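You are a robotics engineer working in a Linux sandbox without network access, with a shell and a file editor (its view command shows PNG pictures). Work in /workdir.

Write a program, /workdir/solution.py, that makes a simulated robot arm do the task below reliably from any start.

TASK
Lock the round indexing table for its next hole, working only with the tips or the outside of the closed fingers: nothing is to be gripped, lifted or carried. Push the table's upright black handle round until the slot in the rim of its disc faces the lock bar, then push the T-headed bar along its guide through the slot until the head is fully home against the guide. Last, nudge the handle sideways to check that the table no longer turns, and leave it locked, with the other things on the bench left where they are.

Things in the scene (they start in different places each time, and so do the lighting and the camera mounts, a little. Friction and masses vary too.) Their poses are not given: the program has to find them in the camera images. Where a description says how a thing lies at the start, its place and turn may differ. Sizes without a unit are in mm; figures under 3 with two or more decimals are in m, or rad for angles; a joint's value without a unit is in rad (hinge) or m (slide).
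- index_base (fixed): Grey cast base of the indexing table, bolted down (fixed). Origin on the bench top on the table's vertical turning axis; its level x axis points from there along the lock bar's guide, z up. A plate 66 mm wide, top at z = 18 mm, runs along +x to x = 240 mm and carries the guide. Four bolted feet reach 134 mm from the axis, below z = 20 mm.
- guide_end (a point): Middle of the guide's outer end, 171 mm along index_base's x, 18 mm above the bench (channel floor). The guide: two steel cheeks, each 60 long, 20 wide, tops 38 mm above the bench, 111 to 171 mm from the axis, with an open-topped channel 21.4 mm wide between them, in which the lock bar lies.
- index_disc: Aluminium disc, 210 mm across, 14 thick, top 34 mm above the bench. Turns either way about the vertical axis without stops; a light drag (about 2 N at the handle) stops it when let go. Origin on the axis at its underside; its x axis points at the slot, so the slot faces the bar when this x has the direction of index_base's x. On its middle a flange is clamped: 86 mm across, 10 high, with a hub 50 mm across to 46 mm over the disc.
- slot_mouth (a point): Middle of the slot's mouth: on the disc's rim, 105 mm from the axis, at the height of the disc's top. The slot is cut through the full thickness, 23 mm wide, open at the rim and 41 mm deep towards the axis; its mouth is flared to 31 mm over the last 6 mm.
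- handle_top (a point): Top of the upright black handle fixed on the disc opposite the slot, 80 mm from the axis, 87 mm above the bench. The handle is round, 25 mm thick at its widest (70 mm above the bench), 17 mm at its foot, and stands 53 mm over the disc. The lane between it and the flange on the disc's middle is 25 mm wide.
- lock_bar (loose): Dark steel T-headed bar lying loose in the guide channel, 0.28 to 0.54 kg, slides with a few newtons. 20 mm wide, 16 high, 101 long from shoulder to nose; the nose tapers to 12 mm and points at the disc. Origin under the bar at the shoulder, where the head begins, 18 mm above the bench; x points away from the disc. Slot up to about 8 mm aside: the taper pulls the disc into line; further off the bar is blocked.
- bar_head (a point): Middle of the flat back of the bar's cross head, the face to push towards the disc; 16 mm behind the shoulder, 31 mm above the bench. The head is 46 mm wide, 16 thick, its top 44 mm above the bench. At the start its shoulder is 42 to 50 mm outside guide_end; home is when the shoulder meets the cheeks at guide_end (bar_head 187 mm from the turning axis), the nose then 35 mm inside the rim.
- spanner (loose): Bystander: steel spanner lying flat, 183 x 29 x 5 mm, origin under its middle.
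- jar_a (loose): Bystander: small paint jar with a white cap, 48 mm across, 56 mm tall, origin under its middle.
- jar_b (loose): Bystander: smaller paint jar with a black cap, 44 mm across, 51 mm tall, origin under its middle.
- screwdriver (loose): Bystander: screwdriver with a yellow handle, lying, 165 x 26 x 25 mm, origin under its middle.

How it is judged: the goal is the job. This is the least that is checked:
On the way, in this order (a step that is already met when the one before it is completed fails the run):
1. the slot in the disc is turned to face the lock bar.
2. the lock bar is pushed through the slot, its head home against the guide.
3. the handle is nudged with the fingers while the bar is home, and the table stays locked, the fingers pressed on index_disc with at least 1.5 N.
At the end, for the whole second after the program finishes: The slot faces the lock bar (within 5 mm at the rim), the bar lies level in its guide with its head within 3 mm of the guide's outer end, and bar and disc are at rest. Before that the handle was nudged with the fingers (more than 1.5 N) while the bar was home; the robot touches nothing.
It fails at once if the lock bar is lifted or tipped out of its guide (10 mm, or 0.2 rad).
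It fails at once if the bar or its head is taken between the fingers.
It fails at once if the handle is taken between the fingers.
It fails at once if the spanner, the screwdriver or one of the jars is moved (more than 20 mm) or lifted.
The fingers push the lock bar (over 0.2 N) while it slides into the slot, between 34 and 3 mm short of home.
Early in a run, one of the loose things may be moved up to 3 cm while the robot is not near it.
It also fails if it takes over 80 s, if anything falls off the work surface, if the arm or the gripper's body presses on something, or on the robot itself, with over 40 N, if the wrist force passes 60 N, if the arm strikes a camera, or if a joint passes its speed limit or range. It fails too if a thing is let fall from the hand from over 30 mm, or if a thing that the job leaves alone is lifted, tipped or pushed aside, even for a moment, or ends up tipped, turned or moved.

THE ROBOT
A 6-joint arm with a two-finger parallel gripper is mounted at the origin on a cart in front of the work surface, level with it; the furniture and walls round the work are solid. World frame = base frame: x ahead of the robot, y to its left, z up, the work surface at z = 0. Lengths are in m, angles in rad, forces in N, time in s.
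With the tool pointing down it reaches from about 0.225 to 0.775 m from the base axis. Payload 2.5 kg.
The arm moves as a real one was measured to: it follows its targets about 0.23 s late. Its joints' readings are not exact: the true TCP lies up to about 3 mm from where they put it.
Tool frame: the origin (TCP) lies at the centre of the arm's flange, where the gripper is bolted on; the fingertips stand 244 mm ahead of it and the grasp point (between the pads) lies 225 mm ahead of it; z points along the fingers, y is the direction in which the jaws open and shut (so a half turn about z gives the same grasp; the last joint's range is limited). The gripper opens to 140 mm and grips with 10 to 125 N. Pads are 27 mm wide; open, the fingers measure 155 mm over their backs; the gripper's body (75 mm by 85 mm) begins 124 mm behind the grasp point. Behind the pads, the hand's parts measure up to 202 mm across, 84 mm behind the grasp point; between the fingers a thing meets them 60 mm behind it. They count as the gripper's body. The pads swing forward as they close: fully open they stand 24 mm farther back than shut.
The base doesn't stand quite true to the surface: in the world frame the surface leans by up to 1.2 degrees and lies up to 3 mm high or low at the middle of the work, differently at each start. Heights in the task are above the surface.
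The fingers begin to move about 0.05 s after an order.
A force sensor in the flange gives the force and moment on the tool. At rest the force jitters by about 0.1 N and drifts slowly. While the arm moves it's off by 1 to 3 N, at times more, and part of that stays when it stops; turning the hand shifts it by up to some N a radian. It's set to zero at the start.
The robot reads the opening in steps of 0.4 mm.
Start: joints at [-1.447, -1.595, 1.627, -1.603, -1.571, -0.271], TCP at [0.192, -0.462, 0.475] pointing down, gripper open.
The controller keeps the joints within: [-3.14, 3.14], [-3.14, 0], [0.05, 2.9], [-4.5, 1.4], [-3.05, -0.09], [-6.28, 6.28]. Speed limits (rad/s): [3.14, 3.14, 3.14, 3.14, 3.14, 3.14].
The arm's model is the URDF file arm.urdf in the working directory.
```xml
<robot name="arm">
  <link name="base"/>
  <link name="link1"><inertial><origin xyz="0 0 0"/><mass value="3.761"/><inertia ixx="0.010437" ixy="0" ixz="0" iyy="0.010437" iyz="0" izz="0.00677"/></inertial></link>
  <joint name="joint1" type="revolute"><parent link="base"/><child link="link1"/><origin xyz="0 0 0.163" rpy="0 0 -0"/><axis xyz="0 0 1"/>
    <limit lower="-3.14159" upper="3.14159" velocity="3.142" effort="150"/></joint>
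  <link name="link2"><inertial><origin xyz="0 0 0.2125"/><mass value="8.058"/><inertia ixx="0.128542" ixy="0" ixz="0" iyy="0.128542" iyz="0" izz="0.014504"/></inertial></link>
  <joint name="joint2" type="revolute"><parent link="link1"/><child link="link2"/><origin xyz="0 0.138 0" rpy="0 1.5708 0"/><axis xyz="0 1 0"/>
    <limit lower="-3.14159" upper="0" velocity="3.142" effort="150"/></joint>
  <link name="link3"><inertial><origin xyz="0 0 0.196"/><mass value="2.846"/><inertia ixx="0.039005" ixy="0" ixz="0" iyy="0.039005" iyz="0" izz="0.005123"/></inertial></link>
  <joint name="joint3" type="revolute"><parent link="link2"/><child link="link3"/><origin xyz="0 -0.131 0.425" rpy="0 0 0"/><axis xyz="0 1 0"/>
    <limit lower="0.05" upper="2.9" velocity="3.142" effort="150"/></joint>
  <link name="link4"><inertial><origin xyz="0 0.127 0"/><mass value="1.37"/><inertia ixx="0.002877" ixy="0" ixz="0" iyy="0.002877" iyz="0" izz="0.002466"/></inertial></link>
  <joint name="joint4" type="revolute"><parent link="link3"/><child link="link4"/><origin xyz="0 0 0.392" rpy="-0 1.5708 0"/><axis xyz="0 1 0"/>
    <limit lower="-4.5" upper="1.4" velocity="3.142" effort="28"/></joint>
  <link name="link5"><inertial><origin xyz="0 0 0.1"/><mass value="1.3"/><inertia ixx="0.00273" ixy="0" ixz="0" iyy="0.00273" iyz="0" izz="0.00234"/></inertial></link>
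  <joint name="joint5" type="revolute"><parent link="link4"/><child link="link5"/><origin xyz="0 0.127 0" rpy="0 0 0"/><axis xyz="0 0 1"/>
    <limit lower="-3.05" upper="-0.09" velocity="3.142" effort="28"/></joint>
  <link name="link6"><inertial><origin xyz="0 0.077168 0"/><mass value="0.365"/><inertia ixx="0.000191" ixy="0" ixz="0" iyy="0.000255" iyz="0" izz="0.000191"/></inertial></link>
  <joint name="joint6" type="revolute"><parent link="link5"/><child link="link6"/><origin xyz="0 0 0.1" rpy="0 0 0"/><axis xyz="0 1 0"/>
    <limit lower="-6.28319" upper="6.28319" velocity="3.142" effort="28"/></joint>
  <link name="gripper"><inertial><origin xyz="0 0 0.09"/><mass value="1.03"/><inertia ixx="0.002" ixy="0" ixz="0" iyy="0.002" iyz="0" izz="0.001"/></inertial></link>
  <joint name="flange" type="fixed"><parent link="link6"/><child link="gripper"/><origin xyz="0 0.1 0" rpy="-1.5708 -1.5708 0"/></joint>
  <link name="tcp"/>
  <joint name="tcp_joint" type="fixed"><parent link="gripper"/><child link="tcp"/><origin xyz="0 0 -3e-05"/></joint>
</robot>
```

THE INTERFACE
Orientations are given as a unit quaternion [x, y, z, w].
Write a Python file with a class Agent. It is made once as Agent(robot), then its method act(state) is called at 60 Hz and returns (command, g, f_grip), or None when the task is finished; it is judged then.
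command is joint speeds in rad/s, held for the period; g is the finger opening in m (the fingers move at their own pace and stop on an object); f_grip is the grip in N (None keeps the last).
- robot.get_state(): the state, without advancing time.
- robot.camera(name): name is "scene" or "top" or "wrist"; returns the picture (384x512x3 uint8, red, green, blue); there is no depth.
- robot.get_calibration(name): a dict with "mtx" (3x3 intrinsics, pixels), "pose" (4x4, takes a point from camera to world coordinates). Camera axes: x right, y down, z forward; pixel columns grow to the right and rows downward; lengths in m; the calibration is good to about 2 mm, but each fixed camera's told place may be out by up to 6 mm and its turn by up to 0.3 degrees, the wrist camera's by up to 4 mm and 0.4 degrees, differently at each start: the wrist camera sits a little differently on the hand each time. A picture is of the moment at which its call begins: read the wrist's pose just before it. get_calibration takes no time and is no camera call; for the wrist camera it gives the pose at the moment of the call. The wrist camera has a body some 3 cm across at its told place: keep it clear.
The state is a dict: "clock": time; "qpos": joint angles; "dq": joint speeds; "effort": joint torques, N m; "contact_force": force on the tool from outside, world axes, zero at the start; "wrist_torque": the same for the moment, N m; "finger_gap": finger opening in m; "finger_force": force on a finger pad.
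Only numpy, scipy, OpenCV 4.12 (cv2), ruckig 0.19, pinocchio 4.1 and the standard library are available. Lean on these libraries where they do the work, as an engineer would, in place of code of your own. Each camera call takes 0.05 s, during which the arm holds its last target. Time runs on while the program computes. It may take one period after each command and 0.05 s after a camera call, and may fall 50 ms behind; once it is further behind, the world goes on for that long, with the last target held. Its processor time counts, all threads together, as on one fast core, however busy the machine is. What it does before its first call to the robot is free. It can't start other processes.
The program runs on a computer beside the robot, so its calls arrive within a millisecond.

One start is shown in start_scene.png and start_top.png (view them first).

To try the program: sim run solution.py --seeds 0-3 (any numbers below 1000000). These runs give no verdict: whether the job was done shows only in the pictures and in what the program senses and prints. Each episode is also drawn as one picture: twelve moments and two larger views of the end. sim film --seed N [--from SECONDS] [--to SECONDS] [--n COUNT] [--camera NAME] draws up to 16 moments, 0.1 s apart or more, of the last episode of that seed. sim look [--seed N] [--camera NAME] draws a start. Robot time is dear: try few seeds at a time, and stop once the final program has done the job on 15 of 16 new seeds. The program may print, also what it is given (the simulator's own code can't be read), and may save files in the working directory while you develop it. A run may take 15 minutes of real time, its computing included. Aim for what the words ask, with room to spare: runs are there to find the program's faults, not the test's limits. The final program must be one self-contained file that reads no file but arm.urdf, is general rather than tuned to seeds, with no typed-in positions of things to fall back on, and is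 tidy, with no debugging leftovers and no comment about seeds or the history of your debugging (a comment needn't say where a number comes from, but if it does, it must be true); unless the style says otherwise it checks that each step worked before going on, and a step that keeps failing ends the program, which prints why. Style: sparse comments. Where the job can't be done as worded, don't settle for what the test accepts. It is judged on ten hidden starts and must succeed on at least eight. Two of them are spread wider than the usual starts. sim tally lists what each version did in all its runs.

View /workdir/start_scene.png

View /workdir/start_top.png

```bash
cd /workdir; ls -la; sim --help; sim run --help; sim look --help; sim film --help; nproc; python3 -V
```

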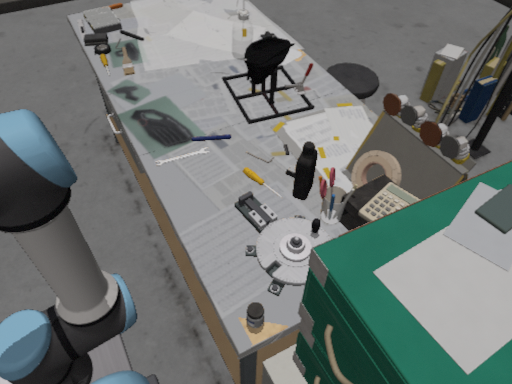

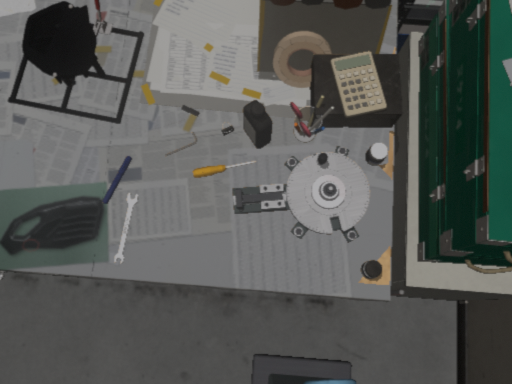

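```text
total 504
drwxr-xr-x  3 agent agent   4096 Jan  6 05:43 .
drwxr-xr-x 23 root  root    4096 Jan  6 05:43 ..
-rw-r--r--  1 agent agent   2853 Jan  1  1970 arm.urdf
drwxr-xr-x  2 agent agent   4096 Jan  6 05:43 pics
-rw-r--r--  1 agent agent 270732 Jan  1  1970 start_scene.png
-rw-r--r--  1 agent agent 222530 Jan  1  1970 start_top.png
usage: sim [-h] {run,look,film,tally} ...

positional arguments:
  {run,look,film,tally}

options:
  -h, --help            show this help message and exit
usage: sim run [-h] [--seeds SEEDS] [--film] program

positional arguments:
  program

options:
  -h, --help     show this help message and exit
  --seeds SEEDS
  --film
usage: sim look [-h] [--seed SEED] [--camera CAMERA]

options:
  -h, --help       show this help message and exit
  --seed SEED
  --camera CAMERA
usage: sim film [-h] [--seed SEED] [--from START] [--to STOP] [--n N]
                [--camera CAMERA]

options:
  -h, --help       show this help message and exit
  --seed SEED
  --from START
  --to STOP
  --n N
  --camera CAMERA
4
Python 3.13.15
```

```bash
cd /workdir; for s in 1 2 3 4 5 6; do sim look --seed $s --camera top; done; sim look --seed 1 --camera wrist; sim look --seed 1; ls pics; sim tally
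```

```text
picture: /workdir/pics/look_1.png
picture: /workdir/pics/look_2.png
picture: /workdir/pics/look_3.png
picture: /workdir/pics/look_4.png
picture: /workdir/pics/look_5.png
picture: /workdir/pics/look_6.png
picture: /workdir/pics/look_7.png
picture: /workdir/pics/look_8.png
look_1.png
look_2.png
look_3.png
look_4.png
look_5.png
look_6.png
look_7.png
look_8.png
no runs yet
```

```bash
cd /workdir; python3 -c "
import cv2,numpy as np
im=[cv2.imread(f'pics/look_{i}.png') for i in range(1,9)]
print([i.shape for i in im])
im=[cv2.resize(i,(512,384)) for i in im]
cv2.imwrite('m.png',np.vstack([np.hstack(im[0:3]),np.hstack(im[3:6]),np.hstack(im[6:8]+[im[0]*0])]))"
```

View /workdir/m.png

```text
[(384, 512, 3), (384, 512, 3), (384, 512, 3), (384, 512, 3), (384, 512, 3), (384, 512, 3), (384, 512, 3), (384, 512, 3)]
```

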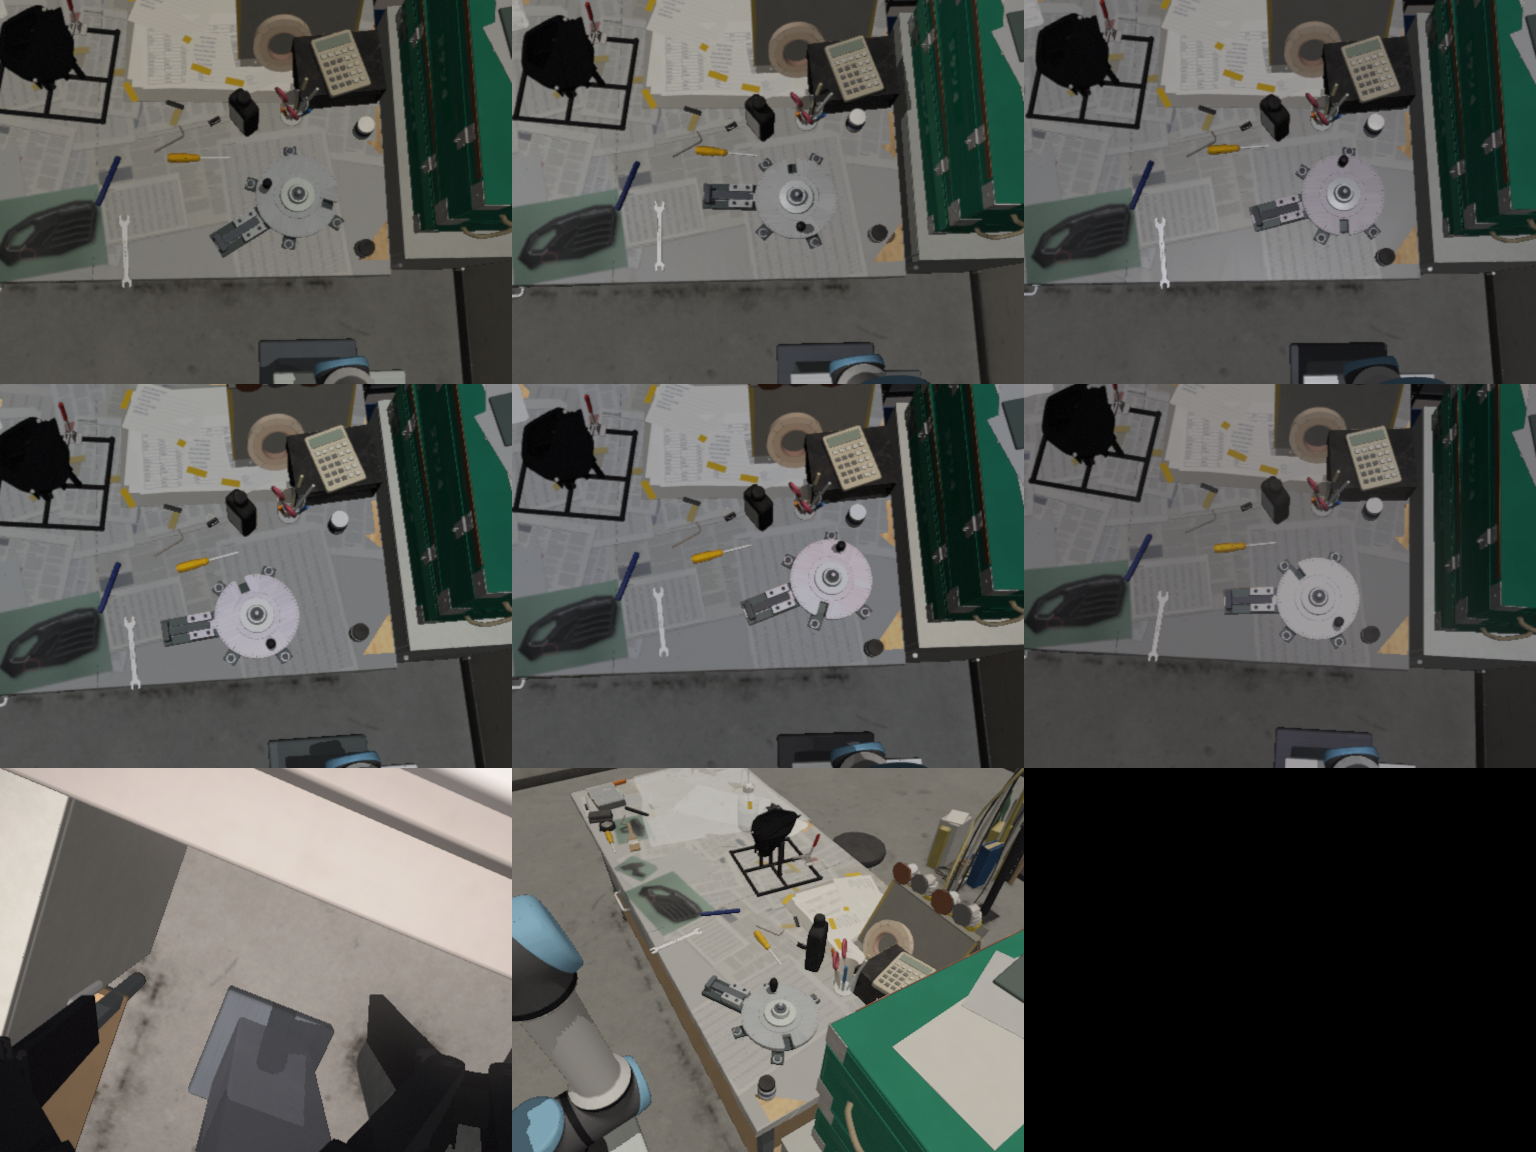

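```bash
cd /workdir; mkdir -p d; cat > probe0.py <<'E'
import numpy as np, pickle, os, time
class Agent:
    def __init__(s,r): s.r=r
    def act(s,st):
        o={'st':st}
        for n in ('top','scene','wrist'):
            o[n]=(s.r.get_calibration(n),s.r.camera(n))
        k=len([f for f in os.listdir('d') if f.startswith('p0_')])
        pickle.dump(o,open(f'd/p0_{time.time_ns()}.pk','wb'))
        np.set_printoptions(precision=4,suppress=True)
        print(st)
        for n in ('top','scene','wrist'): print(n,o[n][0])
        return None
E
sim run probe0.py --seeds 1-2; ls d pics
```

```text
seed 1: ran (1.45 s)
  peaks (forces smoothed over 0.04 s; joint_speed as a share of its limit): {'wrist_N': 0.03, 'joint_speed': 0.0}
  printed:
    {'clock': 0.0, 'qpos': array([-1.4473, -1.5945,  1.6272, -1.6035, -1.5708, -0.2713]), 'dq': array([-0.0001,  0.0003, -0.0008, -0.0003,  0.0017,  0.0011]), 'effort': array([  0.3919, -22.3786, -23.6906,  -2.6594,   0.0595,   0.0225]), 'contact_force': array([0., 0., 0.]), 'wrist_torque': array([0.0058, 0.0039, 0.0022]), 'finger_force': 0.0, 'finger_gap': 0.140049}
    top {'mtx': array([[540.2676,   0.    , 249.8449],
           [  0.    , 540.2676, 191.3258],
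           [  0.    ,   0.    ,   1.    ]]), 'pose': array([[-0.0189, -0.9854,  0.1694,  0.358 ],
           [-0.9998,  0.0179, -0.0078,  0.2253],
           [ 0.0047, -0.1695, -0.9855,  1.3649],
           [ 0.    ,  0.    ,  0.    ,  1.    ]])}
    scene {'mtx': array([[418.0694,   0.    , 254.9444],
           [  0.    , 418.0694, 196.8008],
           [  0.    ,   0.    ,   1.    ]]), 'pose': array([[ 0.8671, -0.3842,  0.3171,  0.247 ],
           [-0.4979, -0.6478,  0.5766, -0.4557],
           [-0.0161, -0.6579, -0.753 ,  0.9686],
           [ 0.    ,  0.    ,  0.    ,  1.    ]])}
    wrist {'mtx': array([[408.5528,   0.    , 257.7689],
           [  0.    , 408.5528, 191.809 ],
           [  0.    ,   0.    ,   1.    ]]), 'pose': array([[-0.923 , -0.3745, -0.0882,  0.2103],
           [-0.3847,  0.8985,  0.2113, -0.5366],
           [ 0.0001,  0.2289, -0.9734,  0.4563],
           [ 0.    ,  0.    ,  0.    ,  1.    ]])}
seed 2: ran (1.45 s)
  peaks (forces smoothed over 0.04 s; joint_speed as a share of its limit): {'wrist_N': 0.02, 'joint_speed': 0.0}
  printed:
    {'clock': 0.0, 'qpos': array([-1.4472, -1.5945,  1.6272, -1.6035, -1.5708, -0.2713]), 'dq': array([-0.0006, -0.0006,  0.0006,  0.0001,  0.0007, -0.0007]), 'effort': array([ -0.3064, -21.8648, -23.7372,  -2.6876,  -0.0065,  -0.0175]), 'contact_force': array([0., 0., 0.]), 'wrist_torque': array([-0.0001,  0.0008,  0.0006]), 'finger_force': 0.0, 'finger_gap': 0.140049}
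    top {'mtx': array([[540.2676,   0.    , 249.8449],
           [  0.    , 540.2676, 191.3258],
           [  0.    ,   0.    ,   1.    ]]), 'pose': array([[-0.0244, -0.9778,  0.2081,  0.3168],
           [-0.9995,  0.0284,  0.0162,  0.197 ],
           [-0.0218, -0.2075, -0.978 ,  1.388 ],
           [ 0.    ,  0.    ,  0.    ,  1.    ]])}
    scene {'mtx': array([[418.0694,   0.    , 254.9444],
           [  0.    , 418.0694, 196.8008],
           [  0.    ,   0.    ,   1.    ]]), 'pose': array([[ 0.873 , -0.3636,  0.325 ,  0.2068],
           [-0.4877, -0.6494,  0.5835, -0.4888],
           [-0.0011, -0.6679, -0.7443,  0.9562],
           [ 0.    ,  0.    ,  0.    ,  1.    ]])}
    wrist {'mtx': array([[408.5528,   0.    , 257.7689],
           [  0.    , 408.5528, 191.809 ],
           [  0.    ,   0.    ,   1.    ]]), 'pose': array([[-0.923 , -0.3745, -0.0882,  0.2103],
           [-0.3847,  0.8985,  0.2113, -0.5366],
           [ 0.0001,  0.2289, -0.9734,  0.4563],
           [ 0.    ,  0.    ,  0.    ,  1.    ]])}
2 run
d:
p0_1799214267954825344.pk
p0_1799214268130100331.pk

pics:
look_1.png
look_2.png
look_3.png
look_4.png
look_5.png
look_6.png
look_7.png
look_8.png
```

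```bash
cd /workdir; cat > v0.py <<'E'
import pickle,glob,cv2,numpy as np,pinocchio as pin
np.set_printoptions(precision=4,suppress=True)
m=pin.buildModelFromUrdf('arm.urdf');d=m.createData()
out=[]
for f in sorted(glob.glob('d/p0_*')):
    o=pickle.load(open(f,'rb'))
    pin.framesForwardKinematics(m,d,o['st']['qpos']);T=d.oMf[m.getFrameId('tcp')].homogeneous
    print(T, np.linalg.inv(T)@o['wrist'][0]['pose'])
    c,im=o['top'];K=c['mtx'];P=np.linalg.inv(c['pose'])
    s=0.001
    xs=0.95-np.arange(700)*s; ys=0.55-np.arange(900)*s
    X,Y=np.meshgrid(xs,ys,indexing='ij')
    p=np.stack([X,Y,X*0+.034],-1)@P[:3,:3].T+P[:3,3]; u=p@K.T; u=(u[...,:2]/u[...,2:]).astype('f4')
    r=cv2.remap(im,u[...,0],u[...,1],cv2.INTER_CUBIC)[...,::-1].copy()
    for x in np.arange(.3,.95,.1): cv2.putText(r,f'{x:.1f}',(0,int((.95-x)/s)),0,.5,(0,255,255))
    for y in np.arange(-.3,.55,.1): cv2.putText(r,f'|{y:.1f}',(int((.55-y)/s),690),0,.5,(0,255,255))
    out.append(r)
cv2.imwrite('m.png',np.vstack(out))
E
python3 v0.py
```

View /workdir/m.png

```text
[[ 0.3846 -0.9231 -0.      0.1923]
 [-0.9231 -0.3846  0.     -0.4615]
 [-0.0001  0.     -1.      0.4751]
 [ 0.      0.      0.      1.    ]] [[ 0.0001 -0.9735 -0.2289  0.0762]
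 [ 1.      0.0001  0.0001  0.0123]
 [-0.0001 -0.2289  0.9735  0.0188]
 [ 0.      0.      0.      1.    ]]
[[ 0.3846 -0.9231  0.      0.1923]
 [-0.9231 -0.3846  0.     -0.4615]
 [-0.     -0.     -1.      0.4751]
 [ 0.      0.      0.      1.    ]] [[ 0.0001 -0.9734 -0.2289  0.0762]
 [ 1.      0.0001  0.0001  0.0123]
 [-0.0001 -0.2289  0.9734  0.0188]
 [ 0.      0.      0.      1.    ]]
```

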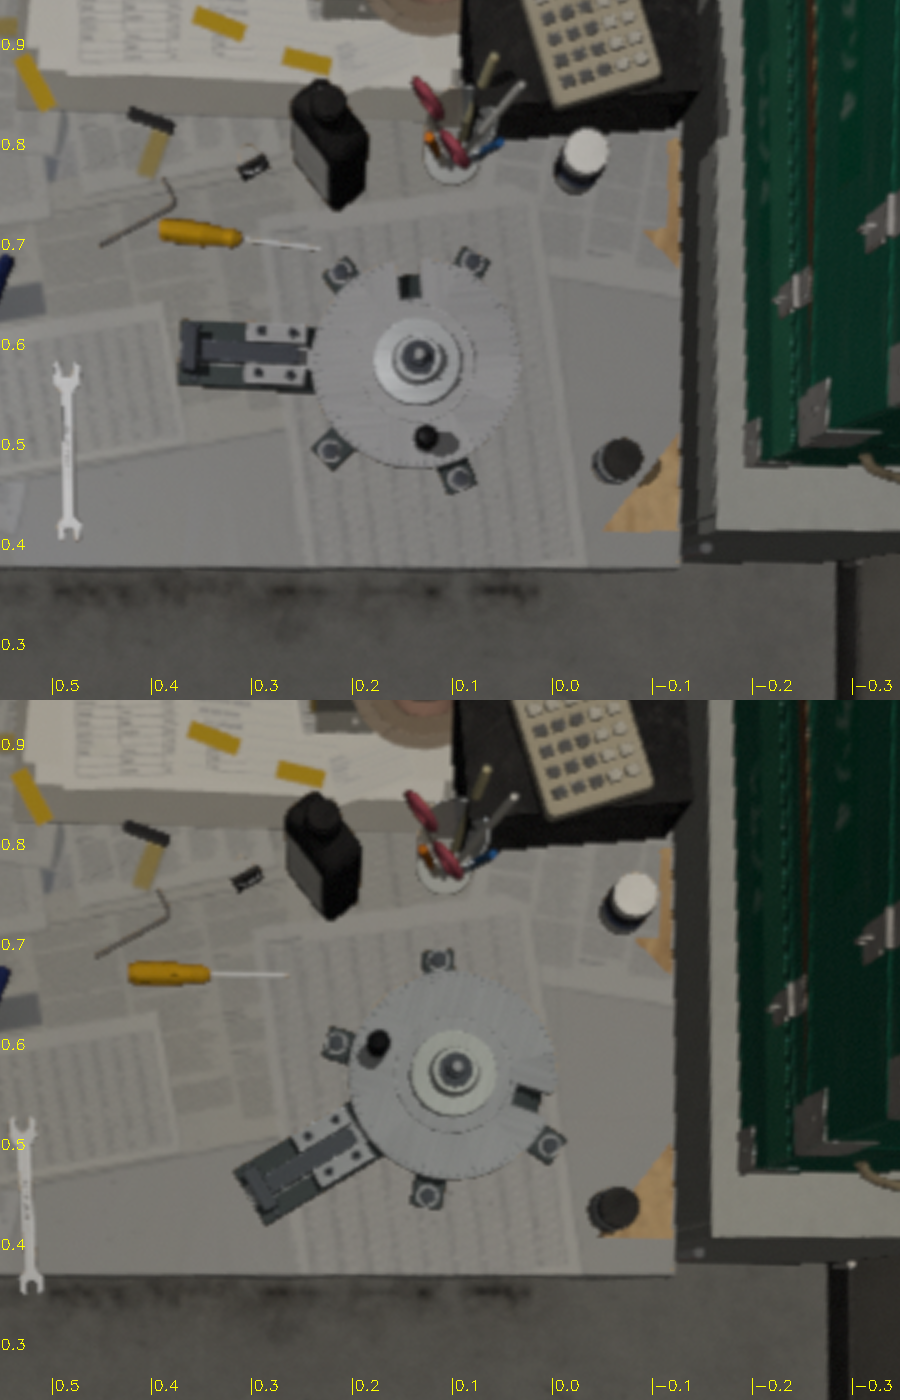

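```bash
cd /workdir; python3 -c "
import pickle,glob,cv2,numpy as np
o=pickle.load(open(sorted(glob.glob('d/p0_*'))[0],'rb'))
for n in ('top','scene'): cv2.imwrite(n+'.png',cv2.resize(o[n][1][...,::-1],None,fx=3,fy=3,interpolation=cv2.INTER_CUBIC))
print(o['top'][0],o['scene'][0])"
```

View /workdir/top.png

View /workdir/scene.png

```text
{'mtx': array([[540.26762613,   0.        , 249.84485221],
       [  0.        , 540.26762613, 191.32577139],
       [  0.        ,   0.        ,   1.        ]]), 'pose': array([[-0.02444796, -0.97781212,  0.20805231,  0.31681868],
       [-0.99946402,  0.02843919,  0.01621384,  0.19703967],
       [-0.02177093, -0.2075444 , -0.97798331,  1.38800754],
       [ 0.        ,  0.        ,  0.        ,  1.        ]])} {'mtx': array([[418.06943974,   0.        , 254.9444425 ],
       [  0.        , 418.06943974, 196.80083105],
       [  0.        ,   0.        ,   1.        ]]), 'pose': array([[ 0.8730153 , -0.36359878,  0.32502341,  0.20681915],
       [-0.48769166, -0.64941534,  0.58345229, -0.48879895],
       [-0.00106735, -0.66787398, -0.74427361,  0.95624698],
       [ 0.        ,  0.        ,  0.        ,  1.        ]])}
```

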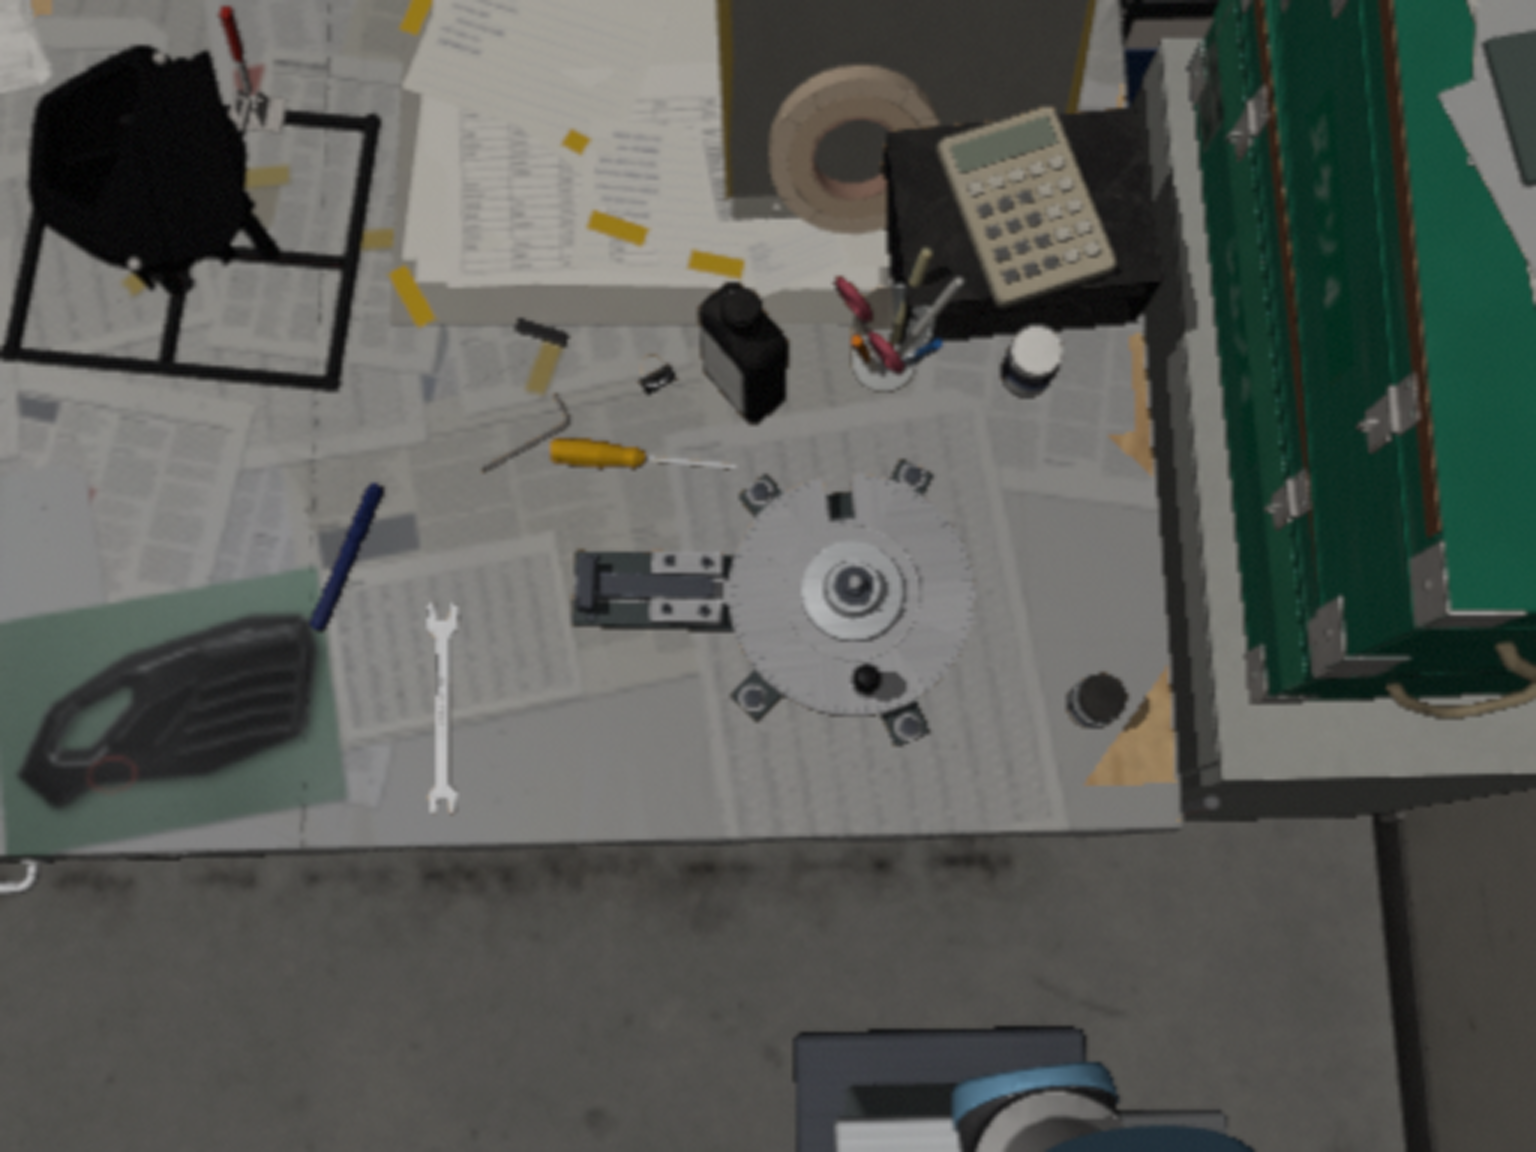

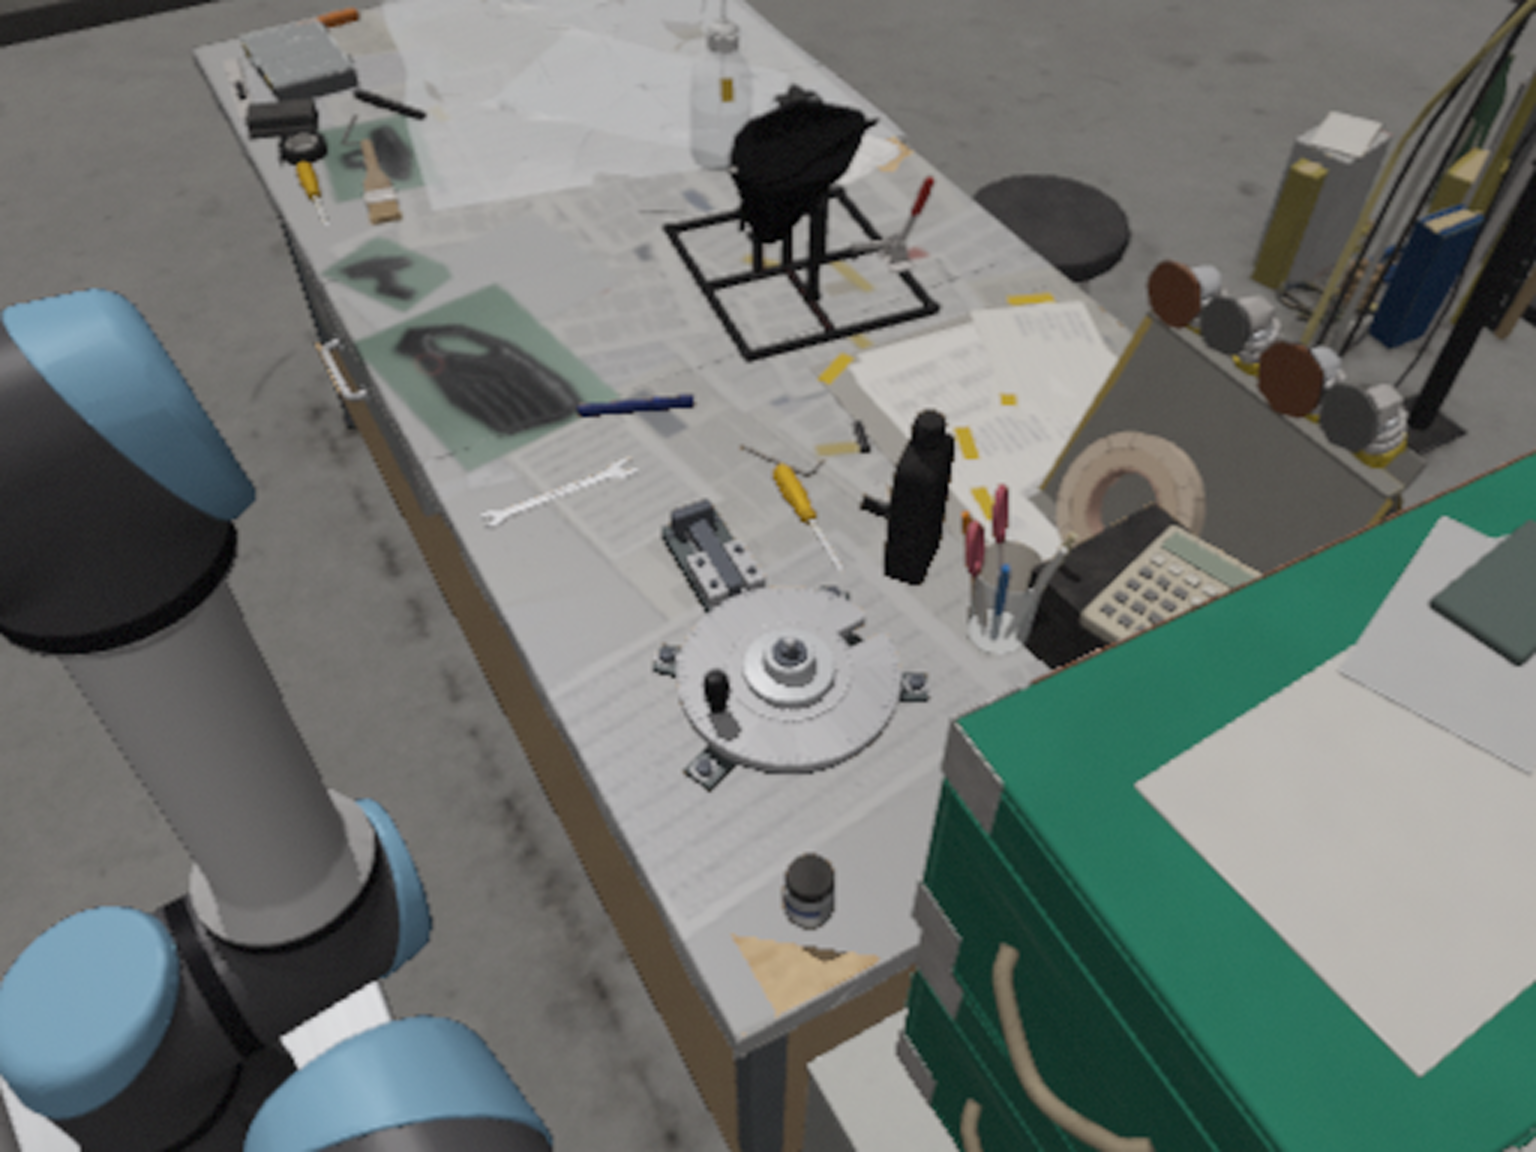

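```bash
cd /workdir; cat > tri.py <<'E'
import pickle,glob,cv2,numpy as np
np.set_printoptions(precision=3,suppress=True)
o=pickle.load(open(sorted(glob.glob('d/p0_*'))[0],'rb'))
P=[o[n][0]['mtx']@np.linalg.inv(o[n][0]['pose'])[:3] for n in('top','scene')]
for n,a,b in [('chest',(1447,612),(955,722)),('chestlow',(1262,700),(903,1050)),('bottle',(740,305),(930,420)),('pen1',(843,283),(1001,488)),('pen2',(878,340),(975,525)),('hub',(855,582),(788,645)),('handle',(866,678),(716,680)),('benchc',(1180,826),(738,1045)),('calc',(1000,303),(1083,625))]:
    x=cv2.triangulatePoints(P[0],P[1],(np.array(a,float)-1)/3,(np.array(b,float)-1)/3);print(n,(x[:3]/x[3]).T)
E
python3 tri.py
```

```text
chest [[ 0.484 -0.202  0.427]]
chestlow [[ 0.486 -0.21   0.012]]
bottle [[0.783 0.221 0.194]]
pen1 [[0.811 0.139 0.163]]
pen2 [[0.763 0.112 0.161]]
hub [[0.584 0.134 0.076]]
handle [[0.504 0.128 0.08 ]]
benchc [[ 0.383 -0.138 -0.009]]
calc [[0.813 0.005 0.104]]
```

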